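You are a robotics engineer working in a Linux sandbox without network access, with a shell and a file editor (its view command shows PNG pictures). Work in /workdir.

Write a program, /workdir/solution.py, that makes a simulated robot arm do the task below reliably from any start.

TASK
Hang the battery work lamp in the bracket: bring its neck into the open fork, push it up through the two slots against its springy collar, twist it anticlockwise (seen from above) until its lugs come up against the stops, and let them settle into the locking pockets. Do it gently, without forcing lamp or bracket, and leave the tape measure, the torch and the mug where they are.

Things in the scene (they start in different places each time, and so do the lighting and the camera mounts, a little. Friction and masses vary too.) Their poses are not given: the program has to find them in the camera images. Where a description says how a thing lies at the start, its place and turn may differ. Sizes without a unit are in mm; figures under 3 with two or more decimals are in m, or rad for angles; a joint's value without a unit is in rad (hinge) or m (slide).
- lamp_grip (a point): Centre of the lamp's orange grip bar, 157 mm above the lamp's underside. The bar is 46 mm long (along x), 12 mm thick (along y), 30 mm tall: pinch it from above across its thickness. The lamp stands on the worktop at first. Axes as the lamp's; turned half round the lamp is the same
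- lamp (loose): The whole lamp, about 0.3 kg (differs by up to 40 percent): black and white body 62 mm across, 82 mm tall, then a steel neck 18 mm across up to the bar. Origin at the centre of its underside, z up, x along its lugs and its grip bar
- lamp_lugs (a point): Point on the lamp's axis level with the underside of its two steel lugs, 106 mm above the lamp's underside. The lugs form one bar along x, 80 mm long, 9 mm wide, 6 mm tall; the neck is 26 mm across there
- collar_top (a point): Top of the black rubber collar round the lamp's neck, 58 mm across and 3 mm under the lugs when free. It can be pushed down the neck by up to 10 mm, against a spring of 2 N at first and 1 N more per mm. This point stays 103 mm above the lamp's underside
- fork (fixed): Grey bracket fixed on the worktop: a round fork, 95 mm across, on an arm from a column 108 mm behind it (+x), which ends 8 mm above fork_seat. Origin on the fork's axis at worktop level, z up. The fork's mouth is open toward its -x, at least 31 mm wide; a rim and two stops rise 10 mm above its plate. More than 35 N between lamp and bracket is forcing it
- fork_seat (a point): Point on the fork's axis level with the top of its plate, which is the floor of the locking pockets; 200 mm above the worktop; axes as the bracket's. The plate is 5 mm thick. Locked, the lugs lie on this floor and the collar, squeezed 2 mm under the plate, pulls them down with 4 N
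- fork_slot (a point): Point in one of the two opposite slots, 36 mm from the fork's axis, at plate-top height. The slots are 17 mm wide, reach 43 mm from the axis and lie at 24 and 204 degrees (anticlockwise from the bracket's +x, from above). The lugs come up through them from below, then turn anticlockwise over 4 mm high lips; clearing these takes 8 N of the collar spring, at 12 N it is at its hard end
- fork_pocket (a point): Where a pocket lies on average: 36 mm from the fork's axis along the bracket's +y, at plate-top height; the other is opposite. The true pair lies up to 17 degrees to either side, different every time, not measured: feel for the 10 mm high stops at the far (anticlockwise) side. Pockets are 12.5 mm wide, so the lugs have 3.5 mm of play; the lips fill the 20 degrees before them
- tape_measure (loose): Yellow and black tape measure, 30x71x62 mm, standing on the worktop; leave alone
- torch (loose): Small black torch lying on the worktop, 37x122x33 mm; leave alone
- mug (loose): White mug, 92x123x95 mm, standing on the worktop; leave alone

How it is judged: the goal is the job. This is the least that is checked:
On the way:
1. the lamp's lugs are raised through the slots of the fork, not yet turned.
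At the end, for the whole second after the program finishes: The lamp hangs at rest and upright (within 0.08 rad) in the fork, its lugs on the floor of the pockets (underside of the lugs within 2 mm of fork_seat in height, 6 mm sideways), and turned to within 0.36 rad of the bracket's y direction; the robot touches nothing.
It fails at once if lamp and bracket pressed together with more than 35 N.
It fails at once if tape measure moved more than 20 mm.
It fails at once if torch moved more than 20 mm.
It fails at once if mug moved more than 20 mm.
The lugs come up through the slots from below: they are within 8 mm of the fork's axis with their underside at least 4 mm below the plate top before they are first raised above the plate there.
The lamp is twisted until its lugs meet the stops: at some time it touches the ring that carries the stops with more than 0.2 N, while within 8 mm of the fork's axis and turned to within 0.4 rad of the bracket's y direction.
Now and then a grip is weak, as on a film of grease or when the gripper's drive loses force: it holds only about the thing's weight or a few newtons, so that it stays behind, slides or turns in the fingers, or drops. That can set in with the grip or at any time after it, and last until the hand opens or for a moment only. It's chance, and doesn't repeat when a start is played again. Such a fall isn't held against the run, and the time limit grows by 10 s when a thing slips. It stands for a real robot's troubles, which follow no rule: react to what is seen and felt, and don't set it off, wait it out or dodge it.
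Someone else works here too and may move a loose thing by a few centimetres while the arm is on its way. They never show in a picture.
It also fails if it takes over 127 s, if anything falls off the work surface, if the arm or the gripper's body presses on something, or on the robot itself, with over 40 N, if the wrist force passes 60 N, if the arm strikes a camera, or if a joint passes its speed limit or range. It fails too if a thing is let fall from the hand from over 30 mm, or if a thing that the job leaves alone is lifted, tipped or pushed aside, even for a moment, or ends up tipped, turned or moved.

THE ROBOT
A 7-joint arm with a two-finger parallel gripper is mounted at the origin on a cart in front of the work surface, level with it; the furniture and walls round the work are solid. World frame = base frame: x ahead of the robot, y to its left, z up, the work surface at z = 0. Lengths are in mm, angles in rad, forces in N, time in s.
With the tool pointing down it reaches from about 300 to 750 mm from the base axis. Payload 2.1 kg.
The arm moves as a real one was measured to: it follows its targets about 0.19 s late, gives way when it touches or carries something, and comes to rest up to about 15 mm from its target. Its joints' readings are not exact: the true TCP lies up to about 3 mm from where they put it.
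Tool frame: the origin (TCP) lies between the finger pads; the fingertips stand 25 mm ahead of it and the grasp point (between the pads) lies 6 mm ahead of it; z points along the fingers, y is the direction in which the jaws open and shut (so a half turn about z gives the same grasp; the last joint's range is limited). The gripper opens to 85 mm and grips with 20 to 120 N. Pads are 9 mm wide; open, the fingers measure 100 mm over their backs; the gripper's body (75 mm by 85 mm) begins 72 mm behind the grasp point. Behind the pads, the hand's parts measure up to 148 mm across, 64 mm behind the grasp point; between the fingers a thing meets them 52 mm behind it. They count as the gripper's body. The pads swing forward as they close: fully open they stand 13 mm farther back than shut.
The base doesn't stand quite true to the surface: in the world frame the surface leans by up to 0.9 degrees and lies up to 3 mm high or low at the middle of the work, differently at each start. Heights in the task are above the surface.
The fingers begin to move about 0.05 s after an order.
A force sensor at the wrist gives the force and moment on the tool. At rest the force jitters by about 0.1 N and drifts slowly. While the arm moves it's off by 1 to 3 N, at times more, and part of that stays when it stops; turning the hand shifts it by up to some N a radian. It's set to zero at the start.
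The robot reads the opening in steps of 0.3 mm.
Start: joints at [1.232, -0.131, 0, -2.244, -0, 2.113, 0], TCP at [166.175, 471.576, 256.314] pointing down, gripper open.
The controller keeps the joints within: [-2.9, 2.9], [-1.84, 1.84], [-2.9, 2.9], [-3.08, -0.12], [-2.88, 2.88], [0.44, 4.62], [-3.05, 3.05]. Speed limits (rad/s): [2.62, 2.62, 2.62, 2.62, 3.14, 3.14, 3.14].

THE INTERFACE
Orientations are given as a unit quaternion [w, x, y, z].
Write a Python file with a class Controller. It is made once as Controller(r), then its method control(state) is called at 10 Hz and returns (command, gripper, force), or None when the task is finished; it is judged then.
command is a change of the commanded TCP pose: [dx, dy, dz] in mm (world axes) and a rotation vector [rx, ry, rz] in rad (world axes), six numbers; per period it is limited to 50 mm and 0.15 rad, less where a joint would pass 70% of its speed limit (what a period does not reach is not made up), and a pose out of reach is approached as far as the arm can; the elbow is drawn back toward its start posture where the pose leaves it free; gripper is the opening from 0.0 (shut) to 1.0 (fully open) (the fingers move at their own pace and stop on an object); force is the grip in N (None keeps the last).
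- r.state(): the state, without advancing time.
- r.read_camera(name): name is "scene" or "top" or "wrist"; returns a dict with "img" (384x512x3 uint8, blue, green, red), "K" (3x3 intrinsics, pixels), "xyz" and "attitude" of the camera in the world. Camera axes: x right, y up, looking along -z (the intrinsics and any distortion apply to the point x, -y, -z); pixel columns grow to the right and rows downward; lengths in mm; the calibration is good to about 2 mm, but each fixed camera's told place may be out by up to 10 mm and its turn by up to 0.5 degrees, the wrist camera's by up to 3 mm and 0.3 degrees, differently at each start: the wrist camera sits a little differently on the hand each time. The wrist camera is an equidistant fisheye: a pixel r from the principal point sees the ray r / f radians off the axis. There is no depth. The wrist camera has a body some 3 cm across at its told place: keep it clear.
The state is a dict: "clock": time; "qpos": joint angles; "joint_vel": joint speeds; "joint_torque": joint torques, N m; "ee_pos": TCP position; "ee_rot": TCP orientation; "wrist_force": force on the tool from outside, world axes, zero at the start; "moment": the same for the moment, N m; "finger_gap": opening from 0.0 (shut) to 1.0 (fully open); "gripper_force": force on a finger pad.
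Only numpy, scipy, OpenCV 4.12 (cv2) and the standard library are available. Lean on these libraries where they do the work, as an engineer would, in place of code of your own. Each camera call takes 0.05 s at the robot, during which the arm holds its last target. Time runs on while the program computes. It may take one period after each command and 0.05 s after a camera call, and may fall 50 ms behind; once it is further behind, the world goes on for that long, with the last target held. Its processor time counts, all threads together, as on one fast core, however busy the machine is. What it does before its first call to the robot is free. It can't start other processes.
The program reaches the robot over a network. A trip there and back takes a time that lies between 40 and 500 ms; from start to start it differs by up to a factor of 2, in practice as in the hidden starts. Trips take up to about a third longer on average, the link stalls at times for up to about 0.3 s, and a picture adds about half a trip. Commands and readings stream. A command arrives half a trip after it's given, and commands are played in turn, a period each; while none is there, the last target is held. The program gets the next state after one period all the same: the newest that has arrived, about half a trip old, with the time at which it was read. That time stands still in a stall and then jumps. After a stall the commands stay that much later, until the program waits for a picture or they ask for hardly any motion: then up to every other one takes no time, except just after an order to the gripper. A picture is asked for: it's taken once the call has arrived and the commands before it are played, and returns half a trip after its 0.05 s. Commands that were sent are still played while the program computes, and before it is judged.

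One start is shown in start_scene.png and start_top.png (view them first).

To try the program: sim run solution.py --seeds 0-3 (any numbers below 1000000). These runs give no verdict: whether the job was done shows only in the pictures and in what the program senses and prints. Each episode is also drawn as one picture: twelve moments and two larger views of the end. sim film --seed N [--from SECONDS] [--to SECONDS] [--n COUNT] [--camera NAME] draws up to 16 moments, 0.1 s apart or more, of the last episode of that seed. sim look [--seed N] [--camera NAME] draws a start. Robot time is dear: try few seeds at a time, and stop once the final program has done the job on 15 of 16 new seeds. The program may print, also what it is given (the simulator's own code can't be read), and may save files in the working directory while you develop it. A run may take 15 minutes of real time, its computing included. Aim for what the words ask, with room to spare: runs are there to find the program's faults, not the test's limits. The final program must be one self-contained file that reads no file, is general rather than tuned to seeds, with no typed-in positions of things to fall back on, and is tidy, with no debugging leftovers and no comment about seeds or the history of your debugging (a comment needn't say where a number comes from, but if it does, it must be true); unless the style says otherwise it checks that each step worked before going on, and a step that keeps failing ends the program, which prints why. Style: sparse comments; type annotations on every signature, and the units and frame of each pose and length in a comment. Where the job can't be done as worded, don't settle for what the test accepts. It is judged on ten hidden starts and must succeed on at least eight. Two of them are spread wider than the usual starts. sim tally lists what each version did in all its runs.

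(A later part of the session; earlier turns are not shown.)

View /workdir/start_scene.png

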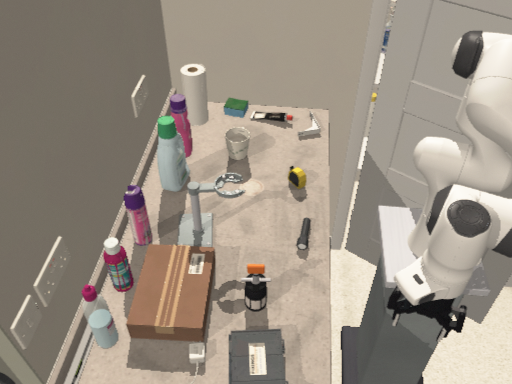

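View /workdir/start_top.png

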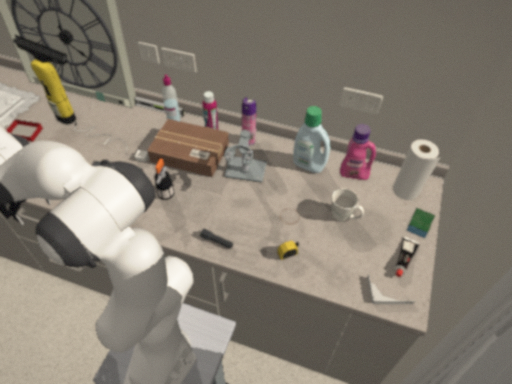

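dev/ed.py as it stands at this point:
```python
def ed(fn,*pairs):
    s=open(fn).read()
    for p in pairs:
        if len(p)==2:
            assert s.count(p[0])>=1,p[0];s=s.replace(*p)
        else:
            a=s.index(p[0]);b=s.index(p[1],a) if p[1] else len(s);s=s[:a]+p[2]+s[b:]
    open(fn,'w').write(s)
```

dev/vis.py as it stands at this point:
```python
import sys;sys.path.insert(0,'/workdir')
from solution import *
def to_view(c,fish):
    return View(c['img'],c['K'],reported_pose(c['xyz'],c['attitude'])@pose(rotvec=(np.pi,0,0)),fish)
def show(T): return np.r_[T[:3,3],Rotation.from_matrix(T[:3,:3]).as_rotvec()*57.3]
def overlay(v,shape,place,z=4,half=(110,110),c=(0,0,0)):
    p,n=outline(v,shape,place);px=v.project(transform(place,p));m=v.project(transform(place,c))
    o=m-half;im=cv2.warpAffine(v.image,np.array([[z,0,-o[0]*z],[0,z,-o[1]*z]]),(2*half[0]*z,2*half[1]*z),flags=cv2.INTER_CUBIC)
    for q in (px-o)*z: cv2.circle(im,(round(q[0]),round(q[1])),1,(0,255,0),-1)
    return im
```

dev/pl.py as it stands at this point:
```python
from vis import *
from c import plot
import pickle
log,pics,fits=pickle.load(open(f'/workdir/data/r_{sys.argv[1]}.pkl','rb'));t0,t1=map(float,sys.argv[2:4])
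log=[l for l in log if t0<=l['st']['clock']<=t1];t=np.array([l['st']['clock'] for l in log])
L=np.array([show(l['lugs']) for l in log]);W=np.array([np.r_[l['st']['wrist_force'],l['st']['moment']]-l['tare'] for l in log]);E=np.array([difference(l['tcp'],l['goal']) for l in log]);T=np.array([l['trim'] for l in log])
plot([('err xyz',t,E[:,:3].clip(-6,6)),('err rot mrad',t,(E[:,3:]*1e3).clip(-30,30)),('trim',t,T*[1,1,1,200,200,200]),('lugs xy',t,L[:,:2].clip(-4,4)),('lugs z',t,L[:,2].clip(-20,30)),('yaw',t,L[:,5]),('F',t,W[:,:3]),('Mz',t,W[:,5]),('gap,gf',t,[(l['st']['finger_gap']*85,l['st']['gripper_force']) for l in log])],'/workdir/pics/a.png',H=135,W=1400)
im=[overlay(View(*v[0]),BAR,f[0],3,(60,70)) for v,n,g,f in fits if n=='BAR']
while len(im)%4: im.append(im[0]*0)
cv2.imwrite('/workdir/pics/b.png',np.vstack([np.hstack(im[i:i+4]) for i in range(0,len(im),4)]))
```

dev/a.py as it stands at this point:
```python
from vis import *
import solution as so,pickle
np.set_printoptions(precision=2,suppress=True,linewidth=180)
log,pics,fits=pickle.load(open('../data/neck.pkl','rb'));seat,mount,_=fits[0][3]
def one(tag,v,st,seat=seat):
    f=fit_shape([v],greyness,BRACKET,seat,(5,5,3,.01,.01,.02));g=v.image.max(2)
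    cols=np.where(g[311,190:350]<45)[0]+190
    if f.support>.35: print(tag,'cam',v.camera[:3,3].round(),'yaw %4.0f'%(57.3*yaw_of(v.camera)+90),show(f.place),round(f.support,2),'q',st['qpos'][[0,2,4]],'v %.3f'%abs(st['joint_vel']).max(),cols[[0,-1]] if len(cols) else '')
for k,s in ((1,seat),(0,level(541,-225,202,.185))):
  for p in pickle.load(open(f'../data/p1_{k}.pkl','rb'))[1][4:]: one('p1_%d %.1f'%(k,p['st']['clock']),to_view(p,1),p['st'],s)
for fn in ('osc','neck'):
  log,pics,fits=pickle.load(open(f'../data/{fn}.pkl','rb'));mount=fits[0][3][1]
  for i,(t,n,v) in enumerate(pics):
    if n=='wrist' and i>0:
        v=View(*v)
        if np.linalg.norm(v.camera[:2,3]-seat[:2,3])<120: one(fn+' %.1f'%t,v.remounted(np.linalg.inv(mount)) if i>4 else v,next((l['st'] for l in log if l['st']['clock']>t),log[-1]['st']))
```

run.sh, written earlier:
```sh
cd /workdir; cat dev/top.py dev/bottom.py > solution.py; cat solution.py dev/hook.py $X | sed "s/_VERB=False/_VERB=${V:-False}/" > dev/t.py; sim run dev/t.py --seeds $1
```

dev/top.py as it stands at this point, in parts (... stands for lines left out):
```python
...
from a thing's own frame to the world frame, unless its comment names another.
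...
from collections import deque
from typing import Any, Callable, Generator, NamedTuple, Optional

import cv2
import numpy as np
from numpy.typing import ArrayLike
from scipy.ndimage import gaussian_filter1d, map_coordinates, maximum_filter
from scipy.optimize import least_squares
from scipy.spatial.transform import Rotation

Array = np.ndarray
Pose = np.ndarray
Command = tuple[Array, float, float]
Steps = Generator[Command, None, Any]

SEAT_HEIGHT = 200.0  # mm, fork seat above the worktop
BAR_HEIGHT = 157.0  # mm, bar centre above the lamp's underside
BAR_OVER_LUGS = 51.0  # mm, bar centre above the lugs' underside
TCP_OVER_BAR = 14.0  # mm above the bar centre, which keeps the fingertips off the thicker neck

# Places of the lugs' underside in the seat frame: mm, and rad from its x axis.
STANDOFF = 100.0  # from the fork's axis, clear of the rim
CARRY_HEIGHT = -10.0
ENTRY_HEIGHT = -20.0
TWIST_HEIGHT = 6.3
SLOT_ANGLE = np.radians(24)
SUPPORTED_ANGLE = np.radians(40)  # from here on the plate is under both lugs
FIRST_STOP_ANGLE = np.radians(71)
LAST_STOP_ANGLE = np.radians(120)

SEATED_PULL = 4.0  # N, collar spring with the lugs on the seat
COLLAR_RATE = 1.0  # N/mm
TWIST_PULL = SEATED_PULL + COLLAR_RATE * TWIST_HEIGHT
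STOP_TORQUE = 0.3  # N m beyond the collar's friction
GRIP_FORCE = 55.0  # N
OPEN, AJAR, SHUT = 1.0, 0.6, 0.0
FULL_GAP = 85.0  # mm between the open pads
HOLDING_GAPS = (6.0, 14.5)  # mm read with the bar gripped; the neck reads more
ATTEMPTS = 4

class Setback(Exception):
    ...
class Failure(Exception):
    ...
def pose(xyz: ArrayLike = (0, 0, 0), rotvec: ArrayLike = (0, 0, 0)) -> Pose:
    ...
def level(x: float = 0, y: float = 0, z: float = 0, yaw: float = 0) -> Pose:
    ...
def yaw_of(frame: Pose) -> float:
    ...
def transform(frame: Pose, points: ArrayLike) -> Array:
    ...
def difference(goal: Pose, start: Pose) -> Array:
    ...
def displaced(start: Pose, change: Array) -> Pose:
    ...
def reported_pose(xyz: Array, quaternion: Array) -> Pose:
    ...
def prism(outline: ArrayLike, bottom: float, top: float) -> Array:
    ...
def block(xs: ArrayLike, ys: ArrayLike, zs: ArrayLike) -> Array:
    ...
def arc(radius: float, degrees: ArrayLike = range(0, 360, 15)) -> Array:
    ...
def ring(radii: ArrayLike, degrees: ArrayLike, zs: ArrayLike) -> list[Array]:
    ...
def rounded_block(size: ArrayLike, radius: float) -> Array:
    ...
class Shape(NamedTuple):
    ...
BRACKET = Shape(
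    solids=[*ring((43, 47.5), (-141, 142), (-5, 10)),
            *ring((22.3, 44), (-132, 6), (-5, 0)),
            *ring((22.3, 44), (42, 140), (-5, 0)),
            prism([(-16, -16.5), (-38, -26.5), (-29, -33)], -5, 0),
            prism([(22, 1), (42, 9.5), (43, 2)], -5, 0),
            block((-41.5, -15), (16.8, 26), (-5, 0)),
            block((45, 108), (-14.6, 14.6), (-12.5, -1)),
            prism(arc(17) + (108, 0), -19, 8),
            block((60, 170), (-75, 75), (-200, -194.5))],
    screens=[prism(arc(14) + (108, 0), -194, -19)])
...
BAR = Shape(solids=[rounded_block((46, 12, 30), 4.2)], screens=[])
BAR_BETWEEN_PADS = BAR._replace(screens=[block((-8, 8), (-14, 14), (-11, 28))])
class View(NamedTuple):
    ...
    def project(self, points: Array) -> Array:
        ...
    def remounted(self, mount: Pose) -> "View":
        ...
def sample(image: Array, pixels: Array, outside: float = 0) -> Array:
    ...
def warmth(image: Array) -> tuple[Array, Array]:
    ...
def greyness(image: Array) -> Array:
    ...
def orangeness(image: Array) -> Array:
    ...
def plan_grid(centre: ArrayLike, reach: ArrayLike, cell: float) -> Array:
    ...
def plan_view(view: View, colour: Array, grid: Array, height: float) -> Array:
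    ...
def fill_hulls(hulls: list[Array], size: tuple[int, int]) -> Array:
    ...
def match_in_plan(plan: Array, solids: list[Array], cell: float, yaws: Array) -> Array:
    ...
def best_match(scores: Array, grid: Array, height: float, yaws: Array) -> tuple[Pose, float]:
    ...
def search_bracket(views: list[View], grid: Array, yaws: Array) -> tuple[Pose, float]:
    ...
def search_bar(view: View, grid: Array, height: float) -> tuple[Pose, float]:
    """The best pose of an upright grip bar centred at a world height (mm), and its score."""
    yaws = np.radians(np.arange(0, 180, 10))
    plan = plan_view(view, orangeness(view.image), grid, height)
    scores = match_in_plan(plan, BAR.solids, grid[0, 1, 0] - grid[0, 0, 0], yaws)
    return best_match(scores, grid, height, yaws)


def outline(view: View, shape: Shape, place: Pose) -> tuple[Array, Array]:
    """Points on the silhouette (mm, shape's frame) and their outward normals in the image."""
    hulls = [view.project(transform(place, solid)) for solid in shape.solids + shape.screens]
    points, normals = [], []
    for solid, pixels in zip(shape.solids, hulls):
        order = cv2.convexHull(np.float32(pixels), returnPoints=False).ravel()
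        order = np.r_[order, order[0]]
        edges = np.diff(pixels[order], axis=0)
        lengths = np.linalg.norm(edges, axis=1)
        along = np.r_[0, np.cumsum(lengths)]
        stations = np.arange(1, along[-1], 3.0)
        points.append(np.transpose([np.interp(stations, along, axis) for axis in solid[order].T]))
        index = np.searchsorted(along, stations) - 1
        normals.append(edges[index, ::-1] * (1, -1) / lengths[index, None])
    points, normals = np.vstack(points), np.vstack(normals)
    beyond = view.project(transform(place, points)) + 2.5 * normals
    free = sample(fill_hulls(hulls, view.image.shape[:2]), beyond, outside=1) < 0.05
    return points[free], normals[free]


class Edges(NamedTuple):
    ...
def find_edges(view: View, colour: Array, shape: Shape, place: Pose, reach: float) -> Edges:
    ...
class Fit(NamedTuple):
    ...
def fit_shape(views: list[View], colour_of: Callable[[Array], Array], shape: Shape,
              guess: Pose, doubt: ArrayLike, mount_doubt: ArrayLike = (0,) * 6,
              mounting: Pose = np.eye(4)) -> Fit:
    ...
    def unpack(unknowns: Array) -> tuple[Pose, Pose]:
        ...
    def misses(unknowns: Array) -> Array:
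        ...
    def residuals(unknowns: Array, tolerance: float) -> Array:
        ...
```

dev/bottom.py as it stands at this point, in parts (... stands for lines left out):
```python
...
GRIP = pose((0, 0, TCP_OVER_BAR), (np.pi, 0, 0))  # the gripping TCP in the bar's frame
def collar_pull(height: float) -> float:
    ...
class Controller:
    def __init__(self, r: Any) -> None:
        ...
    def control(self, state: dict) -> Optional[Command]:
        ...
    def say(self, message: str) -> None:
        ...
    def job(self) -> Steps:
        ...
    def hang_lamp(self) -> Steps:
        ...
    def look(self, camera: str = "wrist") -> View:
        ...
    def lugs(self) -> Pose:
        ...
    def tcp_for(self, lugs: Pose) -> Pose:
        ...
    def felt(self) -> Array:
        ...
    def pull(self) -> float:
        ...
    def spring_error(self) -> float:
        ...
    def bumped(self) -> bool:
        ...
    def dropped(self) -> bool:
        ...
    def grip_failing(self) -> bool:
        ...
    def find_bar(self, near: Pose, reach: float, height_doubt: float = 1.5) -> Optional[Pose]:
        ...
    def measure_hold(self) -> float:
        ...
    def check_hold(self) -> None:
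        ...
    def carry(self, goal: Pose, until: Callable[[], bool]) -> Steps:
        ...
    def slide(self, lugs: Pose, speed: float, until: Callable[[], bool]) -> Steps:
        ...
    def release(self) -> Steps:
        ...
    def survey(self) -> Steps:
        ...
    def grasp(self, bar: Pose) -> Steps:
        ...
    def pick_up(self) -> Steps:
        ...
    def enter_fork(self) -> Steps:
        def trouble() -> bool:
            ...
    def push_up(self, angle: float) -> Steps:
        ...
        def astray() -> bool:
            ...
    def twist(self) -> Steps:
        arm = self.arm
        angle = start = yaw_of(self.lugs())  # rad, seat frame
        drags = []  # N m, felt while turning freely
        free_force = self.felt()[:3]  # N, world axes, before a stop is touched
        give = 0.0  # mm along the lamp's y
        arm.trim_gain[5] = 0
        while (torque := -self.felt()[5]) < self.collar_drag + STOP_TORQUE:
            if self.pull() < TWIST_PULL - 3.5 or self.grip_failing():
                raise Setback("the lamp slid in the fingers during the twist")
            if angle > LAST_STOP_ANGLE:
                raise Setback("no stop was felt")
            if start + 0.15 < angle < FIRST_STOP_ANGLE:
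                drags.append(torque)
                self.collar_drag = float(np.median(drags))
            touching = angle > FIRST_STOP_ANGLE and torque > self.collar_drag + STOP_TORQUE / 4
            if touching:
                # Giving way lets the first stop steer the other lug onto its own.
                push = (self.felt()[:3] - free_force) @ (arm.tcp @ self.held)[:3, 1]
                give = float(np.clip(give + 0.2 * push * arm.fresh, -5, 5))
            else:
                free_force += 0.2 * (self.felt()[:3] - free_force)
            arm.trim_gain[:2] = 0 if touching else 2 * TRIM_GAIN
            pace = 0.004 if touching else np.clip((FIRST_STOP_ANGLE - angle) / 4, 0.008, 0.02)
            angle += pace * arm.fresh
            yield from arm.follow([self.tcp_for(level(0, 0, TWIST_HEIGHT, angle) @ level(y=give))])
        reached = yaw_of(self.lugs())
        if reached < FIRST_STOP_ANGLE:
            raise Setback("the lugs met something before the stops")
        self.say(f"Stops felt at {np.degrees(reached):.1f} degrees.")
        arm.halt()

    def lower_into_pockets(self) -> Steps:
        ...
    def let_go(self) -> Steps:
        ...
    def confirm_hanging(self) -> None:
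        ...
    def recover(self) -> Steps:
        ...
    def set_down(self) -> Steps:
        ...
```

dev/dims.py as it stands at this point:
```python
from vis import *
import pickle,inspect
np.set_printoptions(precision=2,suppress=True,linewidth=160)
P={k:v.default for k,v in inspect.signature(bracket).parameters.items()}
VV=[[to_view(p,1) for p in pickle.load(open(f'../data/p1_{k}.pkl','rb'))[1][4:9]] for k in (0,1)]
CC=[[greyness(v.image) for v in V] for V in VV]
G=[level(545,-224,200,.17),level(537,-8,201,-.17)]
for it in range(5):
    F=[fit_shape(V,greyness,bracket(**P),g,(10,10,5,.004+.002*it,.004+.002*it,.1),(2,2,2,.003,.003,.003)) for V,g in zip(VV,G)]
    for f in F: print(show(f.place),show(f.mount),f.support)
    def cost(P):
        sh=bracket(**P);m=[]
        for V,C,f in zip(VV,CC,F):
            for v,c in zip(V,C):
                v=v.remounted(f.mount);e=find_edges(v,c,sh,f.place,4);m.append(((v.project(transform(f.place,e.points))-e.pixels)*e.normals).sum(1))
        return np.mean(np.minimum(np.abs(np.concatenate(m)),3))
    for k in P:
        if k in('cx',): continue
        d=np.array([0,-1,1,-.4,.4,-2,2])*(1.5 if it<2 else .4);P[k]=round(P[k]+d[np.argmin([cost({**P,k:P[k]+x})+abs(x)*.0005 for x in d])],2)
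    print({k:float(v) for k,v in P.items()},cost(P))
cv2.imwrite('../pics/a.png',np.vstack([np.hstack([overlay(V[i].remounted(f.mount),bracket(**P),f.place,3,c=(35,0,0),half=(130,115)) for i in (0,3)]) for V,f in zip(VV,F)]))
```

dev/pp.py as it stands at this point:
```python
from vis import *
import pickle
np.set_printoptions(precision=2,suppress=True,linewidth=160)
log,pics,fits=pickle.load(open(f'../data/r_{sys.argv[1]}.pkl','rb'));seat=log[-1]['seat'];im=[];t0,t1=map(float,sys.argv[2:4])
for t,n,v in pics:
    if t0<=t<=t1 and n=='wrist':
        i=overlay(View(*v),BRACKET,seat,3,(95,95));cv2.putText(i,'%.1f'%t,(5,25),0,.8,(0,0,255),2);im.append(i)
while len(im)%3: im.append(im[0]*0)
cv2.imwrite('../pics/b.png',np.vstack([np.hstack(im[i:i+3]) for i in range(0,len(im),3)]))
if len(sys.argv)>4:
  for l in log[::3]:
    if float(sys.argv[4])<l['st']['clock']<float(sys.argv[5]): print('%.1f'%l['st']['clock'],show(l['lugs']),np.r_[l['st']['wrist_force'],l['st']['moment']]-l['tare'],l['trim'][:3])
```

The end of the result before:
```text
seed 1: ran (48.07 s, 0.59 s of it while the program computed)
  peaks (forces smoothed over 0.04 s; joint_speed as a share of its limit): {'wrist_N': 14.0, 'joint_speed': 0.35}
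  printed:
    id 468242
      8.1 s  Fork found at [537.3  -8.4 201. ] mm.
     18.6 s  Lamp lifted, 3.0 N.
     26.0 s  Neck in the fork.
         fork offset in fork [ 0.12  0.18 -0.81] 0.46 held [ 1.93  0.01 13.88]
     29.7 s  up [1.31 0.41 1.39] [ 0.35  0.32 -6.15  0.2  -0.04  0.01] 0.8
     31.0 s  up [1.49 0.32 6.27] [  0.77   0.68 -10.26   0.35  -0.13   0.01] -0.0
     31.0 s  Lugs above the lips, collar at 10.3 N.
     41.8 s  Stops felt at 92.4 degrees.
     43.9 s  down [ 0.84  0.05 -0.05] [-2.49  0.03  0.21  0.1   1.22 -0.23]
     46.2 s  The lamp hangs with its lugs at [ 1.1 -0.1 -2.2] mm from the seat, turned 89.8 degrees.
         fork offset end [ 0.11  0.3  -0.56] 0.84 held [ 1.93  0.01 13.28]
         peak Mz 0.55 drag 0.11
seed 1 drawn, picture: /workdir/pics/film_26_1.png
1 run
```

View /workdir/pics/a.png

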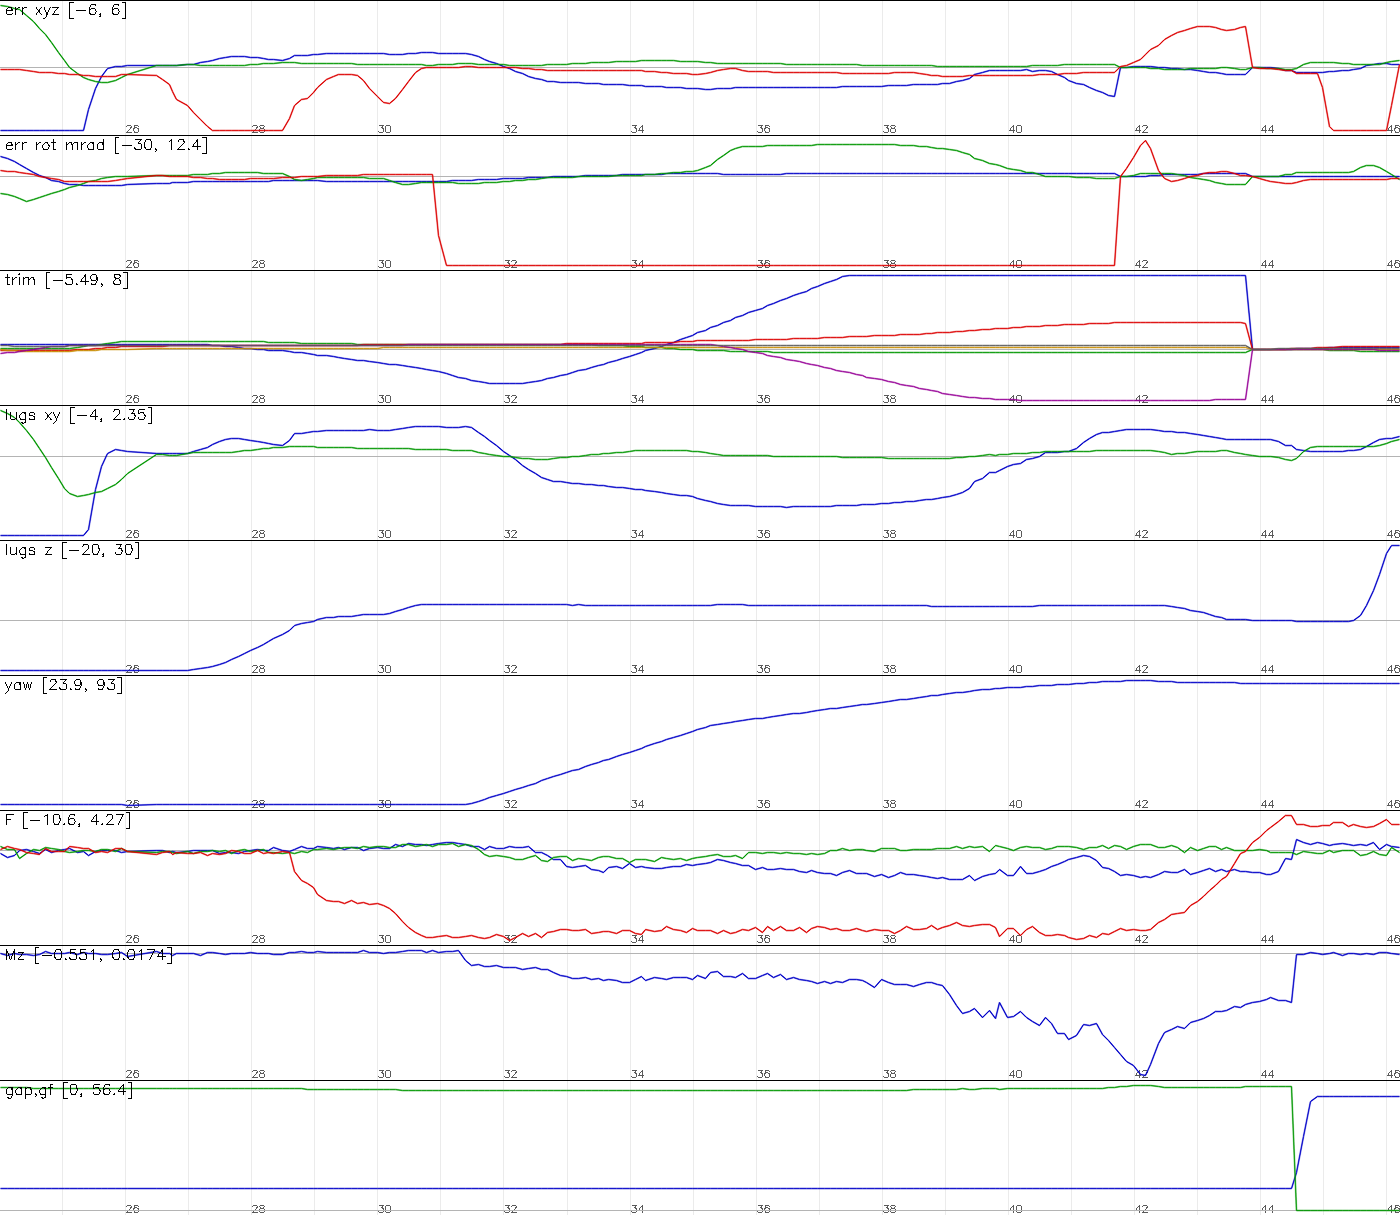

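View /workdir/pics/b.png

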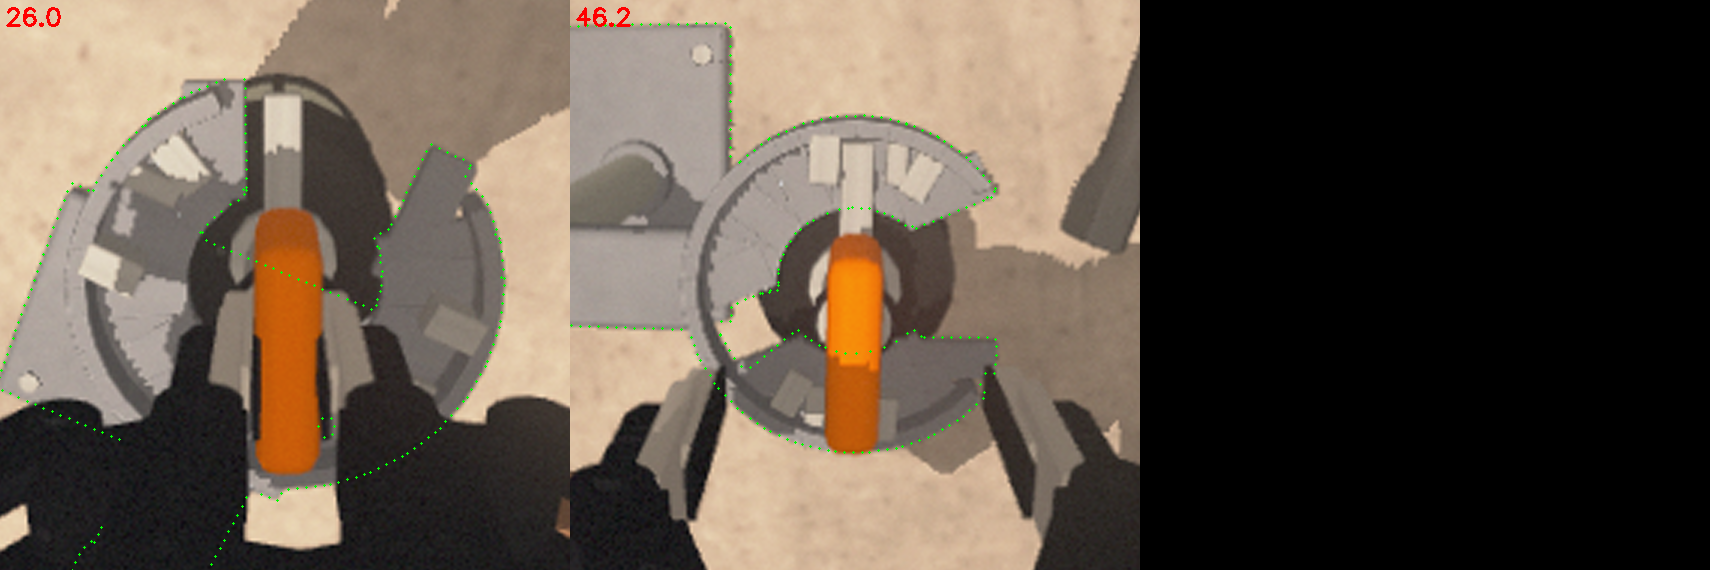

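```bash
cd /workdir/dev; python3 - <<'E'
from ed import ed
ed('top.py',("STOP_TORQUE = 0.3 ","STOP_TORQUE = 0.27 "))
ed('bottom.py',("pace = 0.004","pace = 0.003"))
E
bash run.sh 2-7 | grep -v -e printed -e drawn
```

```text
seed 2: ran (53.5 s, 0.64 s of it while the program computed)
  peaks (forces smoothed over 0.04 s; joint_speed as a share of its limit): {'wrist_N': 15.47, 'joint_speed': 0.32}; upsets: ['lamp was moved 19 mm at 12.5 s']
    id 426652
         fit [ 2.92 -2.61 -1.19  0.52 -0.98  3.75] 0.85 [-2.21 -1.56 -0.49  0.13  0.4  -2.15]
      8.4 s  Fork found at [ 475.4 -124.1  198.8] mm.
     20.1 s  Lamp lifted, 3.8 N.
     28.3 s  Neck in the fork.
         fork offset in fork [ 0.18  0.1  -0.4 ] 0.47 held [ 0.52 -0.13 14.99]
     32.0 s  up [ 0.89 -0.93  1.06] [ 0.23  0.04 -6.17  0.12 -0.04 -0.  ] 1.1
     33.2 s  up [ 1.13 -0.92  6.2 ] [  0.16  -0.58 -10.03  -0.05   0.01   0.02] -0.2
     33.2 s  Lugs above the lips, collar at 10.0 N.
     46.7 s  Stops felt at 102.7 degrees.
     49.2 s  down [ 0.8   0.08 -0.53] [-2.94 -0.33  0.52 -0.19  1.2  -0.11]
     51.6 s  The lamp hangs with its lugs at [ 1.1 -0.2 -1.9] mm from the seat, turned 99.7 degrees.
         fork offset end [ 0.24 -0.05 -0.04] 0.71 held [ 0.52 -0.13 14.25]
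         peak Mz 0.52 drag 0.10
seed 3: ran (51.31 s, 0.64 s of it while the program computed)
  peaks (forces smoothed over 0.04 s; joint_speed as a share of its limit): {'wrist_N': 13.69, 'joint_speed': 0.36}; upsets: ['lamp was moved 25 mm at 3.2 s']
    id 422970
         fit [ 1.56 -0.15  0.79  0.5  -1.68  1.4 ] 0.87 [-2.21  0.48  0.15  0.11  0.59 -1.92]
      9.3 s  Fork found at [612.9 -60.6 200.8] mm.
     20.9 s  Lamp lifted, 2.7 N.
     28.8 s  Neck in the fork.
         fork offset in fork [ 0.38  0.23 -0.92] 0.32 held [ 0.53  0.13 13.23]
     32.5 s  up [1.8  0.94 1.43] [ 0.31 -0.12 -5.74  0.05 -0.04  0.01] 0.3
     33.8 s  up [1.93 0.92 6.1 ] [ 1.01 -0.24 -9.96  0.07 -0.15  0.03] -0.1
     33.8 s  Lugs above the lips, collar at 10.0 N.
     44.8 s  Stops felt at 92.5 degrees.
     47.0 s  down [ 0.89  0.09 -0.42] [-3.52  0.66  0.58  0.35  1.25 -0.13]
     49.3 s  The lamp hangs with its lugs at [ 0.9  0.1 -2.1] mm from the seat, turned 90.1 degrees.
         fork offset end [ 0.02  0.09 -0.8 ] 0.67 held [ 0.53  0.13 13.09]
         peak Mz 0.46 drag 0.08
seed 4: stopped at 127.01 s: out of time (127.01 s, 0.5 s of it while the program computed)
  peaks (forces smoothed over 0.04 s; joint_speed as a share of its limit): {'wrist_N': 9.73, 'joint_speed': 0.33}
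    id 457299
         fit [ 0.74  0.38  0.96 -0.13 -0.43  1.2 ] 0.87 [-1.86  1.18  0.28  0.16  0.5  -2.  ]
      9.3 s  Fork found at [551.2 -70.6 201. ] mm.
     35.6 s  Setback: the fingers do not close on the bar.
     36.2 s  rec False [ -3.66 260.39 -96.06] [ 0.45  0.01 13.68] [ 0.21  0.08  0.2  -0.   -0.01  0.  ]
     62.7 s  Setback: the fingers do not close on the bar.
     63.2 s  rec False [ -2.95 260.96 -95.86] [ 0.42  0.08 13.49] [-0.27 -0.2   0.11 -0.    0.   -0.01]
     88.9 s  Setback: the fingers do not close on the bar.
     89.3 s  rec False [ -2.03 261.24 -96.03] [ 0.57  0.1  13.65] [-0.09  0.07  0.34 -0.    0.   -0.  ]
    116.8 s  Lamp lifted, 3.3 N.
    124.5 s  Neck in the fork.
         fork offset in fork [ 0.16  0.06 -0.29] 0.44 held [ 1.05 -0.02 15.38]
seed 5: ran (50.88 s, 0.57 s of it while the program computed)
  peaks (forces smoothed over 0.04 s; joint_speed as a share of its limit): {'wrist_N': 16.4, 'joint_speed': 0.32}
    id 444873
         fit [ 1.67  0.8  -1.34  0.67 -0.56  2.58] 0.82 [-2.21  2.55 -0.06  0.09  0.4  -1.99]
      9.6 s  Fork found at [486.4 -70.9 198.7] mm.
     21.1 s  Lamp lifted, 3.7 N.
     28.7 s  Neck in the fork.
         fork offset in fork [ 0.06  0.24 -0.77] 0.38 held [ 1.05 -0.13 13.63]
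     32.5 s  up [1.14 0.4  1.45] [ 0.62 -0.11 -5.9   0.17 -0.04  0.01] 0.5
     33.7 s  up [1.32 0.35 6.12] [  1.02   0.25 -10.06   0.31  -0.1    0.02] -0.1
     33.7 s  Lugs above the lips, collar at 10.1 N.
     43.5 s  Stops felt at 90.9 degrees.
     46.0 s  down [ 0.51 -0.44 -0.53] [-2.22 -0.19  0.4  -0.02  0.65 -0.09]
     48.7 s  The lamp hangs with its lugs at [ 0.8 -0.1 -3.4] mm from the seat, turned 88.6 degrees.
         fork offset end [ 0.29  0.25 -0.71] 0.68 held [ 1.05 -0.13 13.32]
         peak Mz 0.59 drag 0.06
seed 6: ran (53.16 s, 0.64 s of it while the program computed)
  peaks (forces smoothed over 0.04 s; joint_speed as a share of its limit): {'wrist_N': 14.65, 'joint_speed': 0.36}
    id 467291
         fit [ 1.62 -0.16  4.27  0.36 -0.42  1.24] 0.85 [-2.56  0.13  0.94  0.18  0.48 -1.94]
      9.4 s  Fork found at [ 489.1 -104.6  204.3] mm.
     20.6 s  Lamp lifted, 1.8 N.
     28.8 s  Neck in the fork.
         fork offset in fork [ 0.07  0.1  -0.32] 0.48 held [-0.29 -0.24 14.79]
     32.5 s  up [ 0.55 -1.1   1.09] [ 0.15  0.24 -5.89  0.14 -0.03 -0.01] 0.8
     33.8 s  up [ 0.87 -1.01  6.07] [ 0.62 -0.66 -9.61 -0.1  -0.02  0.  ] -0.5
     33.8 s  Lugs above the lips, collar at 9.6 N.
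     46.1 s  Stops felt at 100.0 degrees.
     48.7 s  down [ 0.54  0.12 -0.78] [-3.79 -3.68  0.47 -1.32  1.08 -0.15]
     51.1 s  The lamp hangs with its lugs at [ 1.1 -0.1 -2.7] mm from the seat, turned 96.7 degrees.
         fork offset end [ 0.26 -0.01 -0.1 ] 0.74 held [-0.29 -0.24 14.52]
         peak Mz 0.51 drag 0.10
seed 7: ran (53.52 s, 0.62 s of it while the program computed)
  peaks (forces smoothed over 0.04 s; joint_speed as a share of its limit): {'wrist_N': 13.99, 'joint_speed': 0.32}
    id 412451
         fit [-0.79 -0.69  1.48  0.79 -1.18  0.65] 0.86 [-0.68  0.22  0.01  0.18  0.38 -1.84]
      8.9 s  Fork found at [ 493.6 -109.1  201.5] mm.
     19.7 s  Lamp lifted, 3.1 N.
     28.1 s  Neck in the fork.
         fork offset in fork [ 0.22  0.07 -0.55] 0.46 held [-0.02  0.03 13.29]
     31.9 s  up [ 1.31 -0.77  1.42] [ 0.17 -0.29 -6.24 -0.06 -0.03  0.01] 0.8
     33.2 s  up [ 1.49 -0.67  6.31] [  0.35  -0.96 -10.19  -0.22   0.01  -0.01] -0.1
     33.2 s  Lugs above the lips, collar at 10.2 N.
     46.6 s  Stops felt at 107.2 degrees.
     49.1 s  down [ 0.91  0.09 -0.07] [-3.14 -0.45  0.11 -0.27  1.15 -0.13]
     51.4 s  The lamp hangs with its lugs at [ 1.4 -0.6 -0.9] mm from the seat, turned 104.7 degrees.
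         fork offset end [ 0.13  0.08 -0.34] 0.80 held [-0.02  0.03 12.73]
         peak Mz 0.51 drag 0.07
6 run
```

```bash
cd /workdir/dev; python3 - <<'E'
from vis import *
import pickle
np.set_printoptions(precision=2,suppress=True,linewidth=160)
for k in (457299,426652,422970,444873,467291,412451):
    log,pics,fits=pickle.load(open(f'../data/r_{k}.pkl','rb'));print(k)
    for a,b,c in zip(log,log[1:],log[3:]):
        if a['st']['gripper_force']<10<b['st']['gripper_force']: print('  %.1f gap %.1f'%(c['st']['clock'],c['st']['finger_gap']*85),'tcp over table bar %.1f'%((np.linalg.inv(c['seat'])@c['tcp'])[2,3]+43),c['held'][:3,3])
E
python3 pl.py 444873 28 60
```

View /workdir/pics/a.png

```text
457299
  18.0 gap 15.7 tcp over table bar 12.3 [-0.91  0.17 13.57]
  23.4 gap 16.3 tcp over table bar 11.9 [ 0.52 -0.02 13.33]
  29.3 gap 16.6 tcp over table bar 11.7 [ 0.54  0.05 13.23]
  34.7 gap 16.3 tcp over table bar 11.9 [ 0.45  0.01 13.68]
  45.4 gap 16.3 tcp over table bar 11.6 [-0.43  0.35 12.77]
  51.0 gap 16.0 tcp over table bar 12.4 [ 0.34  0.05 13.88]
  56.5 gap 16.3 tcp over table bar 12.1 [ 0.49  0.1  13.67]
  61.8 gap 16.3 tcp over table bar 11.9 [ 0.42  0.08 13.49]
  71.6 gap 16.3 tcp over table bar 12.0 [ 0.73  0.15 13.25]
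  77.3 gap 16.0 tcp over table bar 12.3 [ 0.55  0.17 13.68]
  82.5 gap 16.3 tcp over table bar 11.9 [ 0.55  0.17 13.68]
  88.0 gap 16.3 tcp over table bar 11.8 [ 0.57  0.1  13.65]
  97.8 gap 16.3 tcp over table bar 11.9 [ 0.76  0.15 12.97]
  103.3 gap 16.0 tcp over table bar 12.4 [ 0.61  0.07 13.9 ]
  108.5 gap 16.0 tcp over table bar 12.2 [ 0.39  0.1  13.8 ]
  114.1 gap 10.1 tcp over table bar 14.0 [ 0.96  0.05 15.15]
426652
  17.6 gap 9.8 tcp over table bar 12.9 [ 0.27  0.   14.22]
422970
  18.5 gap 9.8 tcp over table bar 16.2 [ 0.67  0.22 13.38]
444873
  18.4 gap 9.8 tcp over table bar 13.2 [ 1.06 -0.12 13.76]
467291
  18.1 gap 9.8 tcp over table bar 12.1 [-0.33 -0.09 14.49]
412451
  17.3 gap 9.8 tcp over table bar 14.0 [-0.13  0.14 13.12]
```

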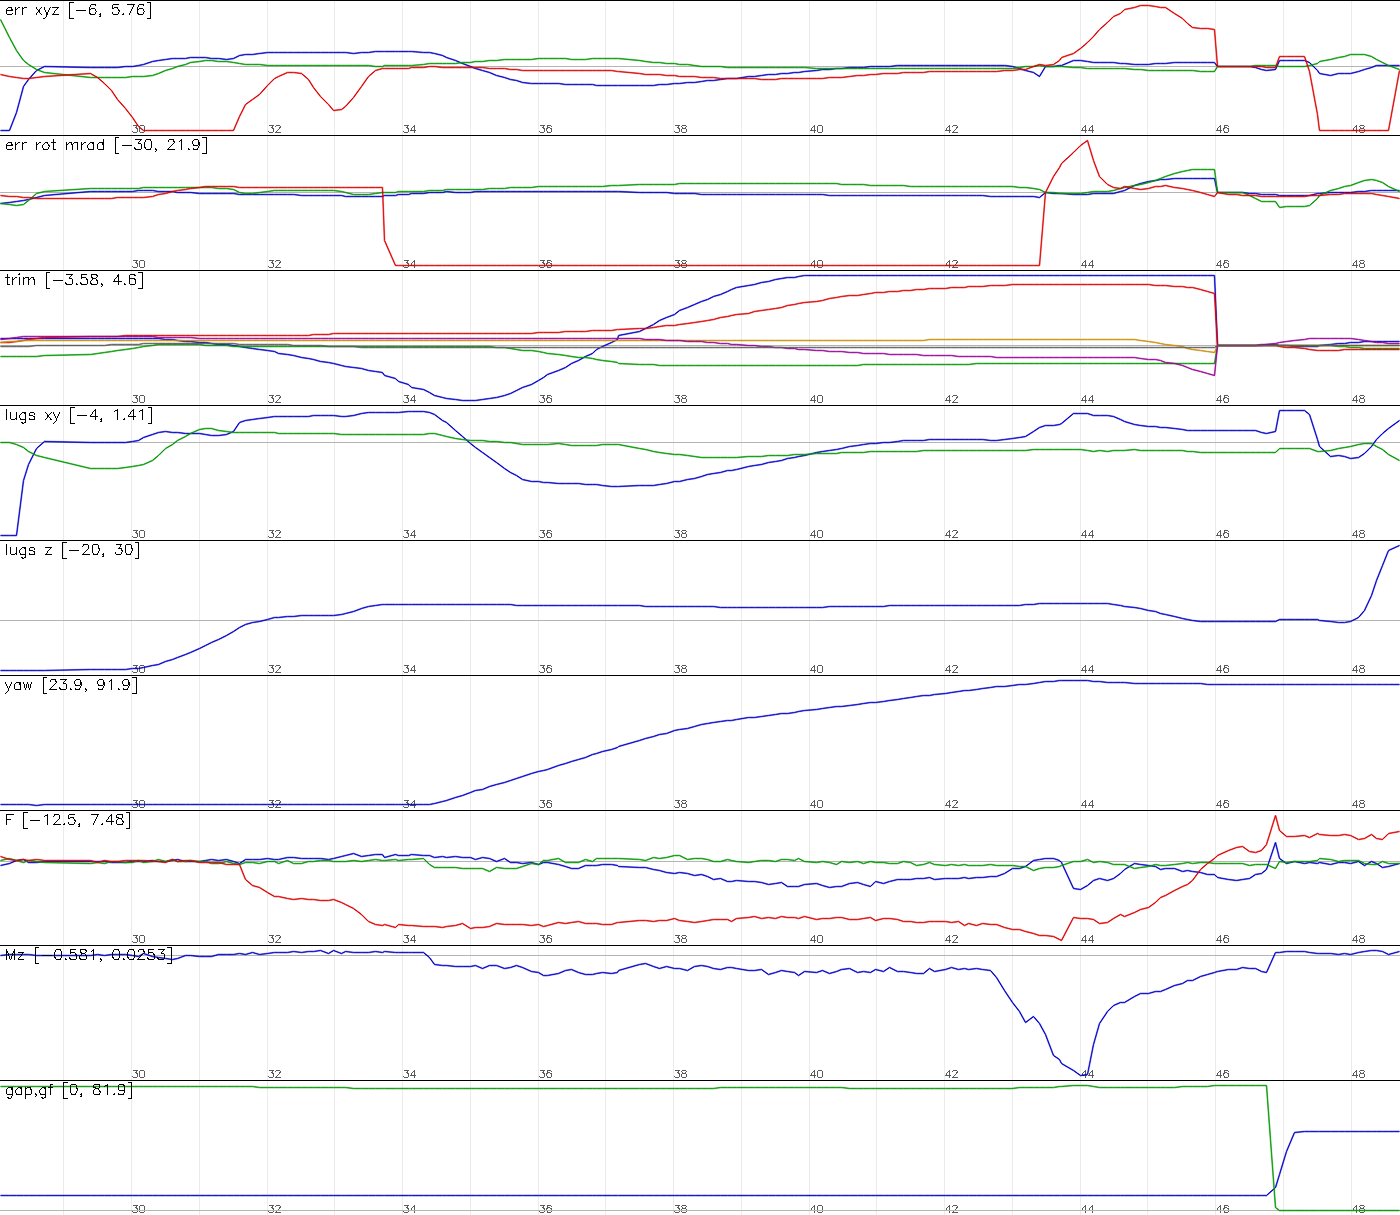

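```bash
cd /workdir/dev; cat > x1.py <<'E'
def _h(s):
    yield from s.arm.wait(.1)
Controller.hang_lamp=_h
E
python3 - <<'E'
from ed import ed
ed('top.py',("TCP_OVER_BAR = 14.0","TCP_OVER_BAR = 16.0"),
("from scipy.spatial.transform","from scipy.spatial.transform"),
("def outline(",'''def free_spots(view: View, grid: Array) -> Array:
    """World x, y (mm) of the grid cells with enough bare worktop round them for the lamp."""
    cell = grid[0, 1, 0] - grid[0, 0, 0]  # mm
    tint = plan_view(view, cv2.blur(warmth(view.image)[0], (3, 3)), grid, 0)
    brightness = np.log(plan_view(view, view.image.mean(axis=2), grid, 0) + 10)
    roughness = cv2.morphologyEx(brightness, cv2.MORPH_GRADIENT, None)
    bare = (np.abs(tint - np.median(tint)) < 0.13) & (roughness < 0.2) & (brightness > np.log(50))
    return grid[cv2.distanceTransform(np.uint8(bare), cv2.DIST_L2, 5) * cell > 65]


def outline('''))
E
X=dev/x1.py bash run.sh 13 | grep -v -e printed -e drawn
cat > a.py <<'E'
from vis import *
import pickle,time
np.set_printoptions(precision=1,suppress=True,linewidth=160)
im=[]
for k in (457299,426652,422970,444873,467291,412451,468242,448555):
    log,pics,fits=pickle.load(open(f'../data/r_{k}.pkl','rb'));seat,mount,_=fits[0][3];V=[View(*p[2]) for p in pics[1:6]];G=plan_grid((520,0),(280,600),4)
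    F=[fit_shape([v],greyness,BRACKET,seat,(0,)*6,(8,8,8,.007,.007,.007)) for v in V[:2]]
    V=[v.remounted(f.mount) for v,f in zip(V,F)]+[v.remounted(mount) for v in V[2:]]
    R=[search_bar(v,G,157) for v in V[:2]];print(k,['%.2f'%f.support for f in F],[(show(g)[[0,1,5]],round(s,2)) for g,s in R],'wrist',show(fits[1][3][0])[[0,1,2,5]] if len(fits)>1 else '')
    g=max(R,key=lambda r:r[1])[0];sh=BAR._replace(screens=[transform(np.linalg.inv(g)@seat,s) for s in BRACKET.solids[:-1]])
    for vs in ([V[:2]]+([V,V[2:]] if k==448555 else [])):
        f=fit_shape(vs,orangeness,sh,g,(10,10,2,.003,.003,.3));print('    ',show(f.place)[[0,1,2,5]],round(f.support,2),show(np.linalg.inv(seat)@f.place))
    i=V[0].image.copy();S=free_spots(V[0],G)
    for p in V[0].project(np.c_[S,S[:,0]*0]): cv2.circle(i,tuple(np.int32(p)),0,(0,255,0))
    im.append(i[60:,60:380])
cv2.imwrite('../pics/a.png',np.vstack([np.hstack(im[:4]),np.hstack(im[4:])]))
cv2.imwrite('../pics/b.png',np.hstack([overlay(v,sh,f.place,z,(150//z,150//z)) for v,z in zip(V,(6,6,2,2,2))]))
E
python3 a.py
```

View /workdir/pics/a.png

View /workdir/pics/b.png

```text
seed 13: ran (12.53 s, 0.42 s of it while the program computed)
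  peaks (forces smoothed over 0.04 s; joint_speed as a share of its limit): {'wrist_N': 1.64, 'joint_speed': 0.31}; upsets: ['lamp was moved 32 mm at 4.6 s']
    id 448555
         fit [ 2.46  2.13  1.91  0.03 -0.4   0.69] 0.85 [-3.06 -0.16  0.55 -0.07  0.34 -2.03]
     10.1 s  Fork found at [623.5  24.3 201.9] mm.
1 run
457299 ['0.93', '0.94'] [(array([524., 180.,  30.]), 0.63), (array([536., 192.,  30.]), 0.62)] wrist [526.5 188.1 156.8  20.2]
     [524.9 187.9 156.6  25.3] 0.86 [ -7.6 259.8 -43.7   0.2   0.4  21.1]
426652 ['0.95', '0.90'] [(array([552., 164.,  30.]), 0.82), (array([564., 172.,  20.]), 0.76)] wrist [554.2 165.8 159.5  18.6]
     [552.9 166.9 158.2  21.3] 0.96 [ 95.7 285.  -44.8  -0.3   1.1  17.6]
422970 ['0.89', '0.36'] [(array([476., 248., 130.]), 0.87), (array([480., 252., 120.]), 0.62)] wrist [466.9 273.  153.8 -49.3]
     [476.3 251.8 156.2 129. ] 0.93 [-221.5  260.   -40.3    2.     1.3  145.6]
444873 ['0.77', '0.88'] [(array([568., 100.,  60.]), 0.79), (array([576., 112.,  50.]), 0.69)] wrist [568.3 105.9 157.6  55.7]
     [568.5 105.9 157.   58.7] 0.85 [ 21.7 193.1 -44.1  -0.2   0.9  77.1]
467291 ['0.89', '0.73'] [(array([520., 100., 140.]), 0.66), (array([528., 116., 150.]), 0.47)] wrist [522.4 109.7 162.9 -36.2]
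     [521.4 108.4 157.7 141.1] 0.75 [100.3 190.2 -48.5   0.2   0.6 121.9]
412451 ['0.72', '0.78'] [(array([432., 248., 160.]), 0.67), (array([440., 260.,  20.]), 0.46)] wrist [433.5 256.5 161.2 -12.7]
     [432.1 254.8 157.6 166.2] 0.67 [-114.6  350.5  -46.3    1.7    1.3  174.6]
468242 ['0.98', '0.89'] [(array([588., 216., 120.]), 0.87), (array([596., 228., 120.]), 0.62)] wrist [585.8 223.3 157.5 -57.7]
     [585.5 223.1 157.4 120.8] 0.93 [ 15.8 236.1 -43.    0.4  -0.  128.7]
448555 ['0.93', '0.73'] [(array([624.,  56.,  60.]), 0.55), (array([620.,  52.,  40.]), 0.35)] wrist 
     [623.3  53.3 157.1  46.5] 0.8 [ -9.1  27.7 -44.8   0.2   0.4  63.8]
     [623.4  44.3 157.   43.7] 0.5 [ -6.3  19.1 -44.8   0.2   0.4  61.1]
     [621.3  41.5 158.2  41.2] 0.6 [ -7.6  15.8 -43.7   0.2   0.4  58.5]
```

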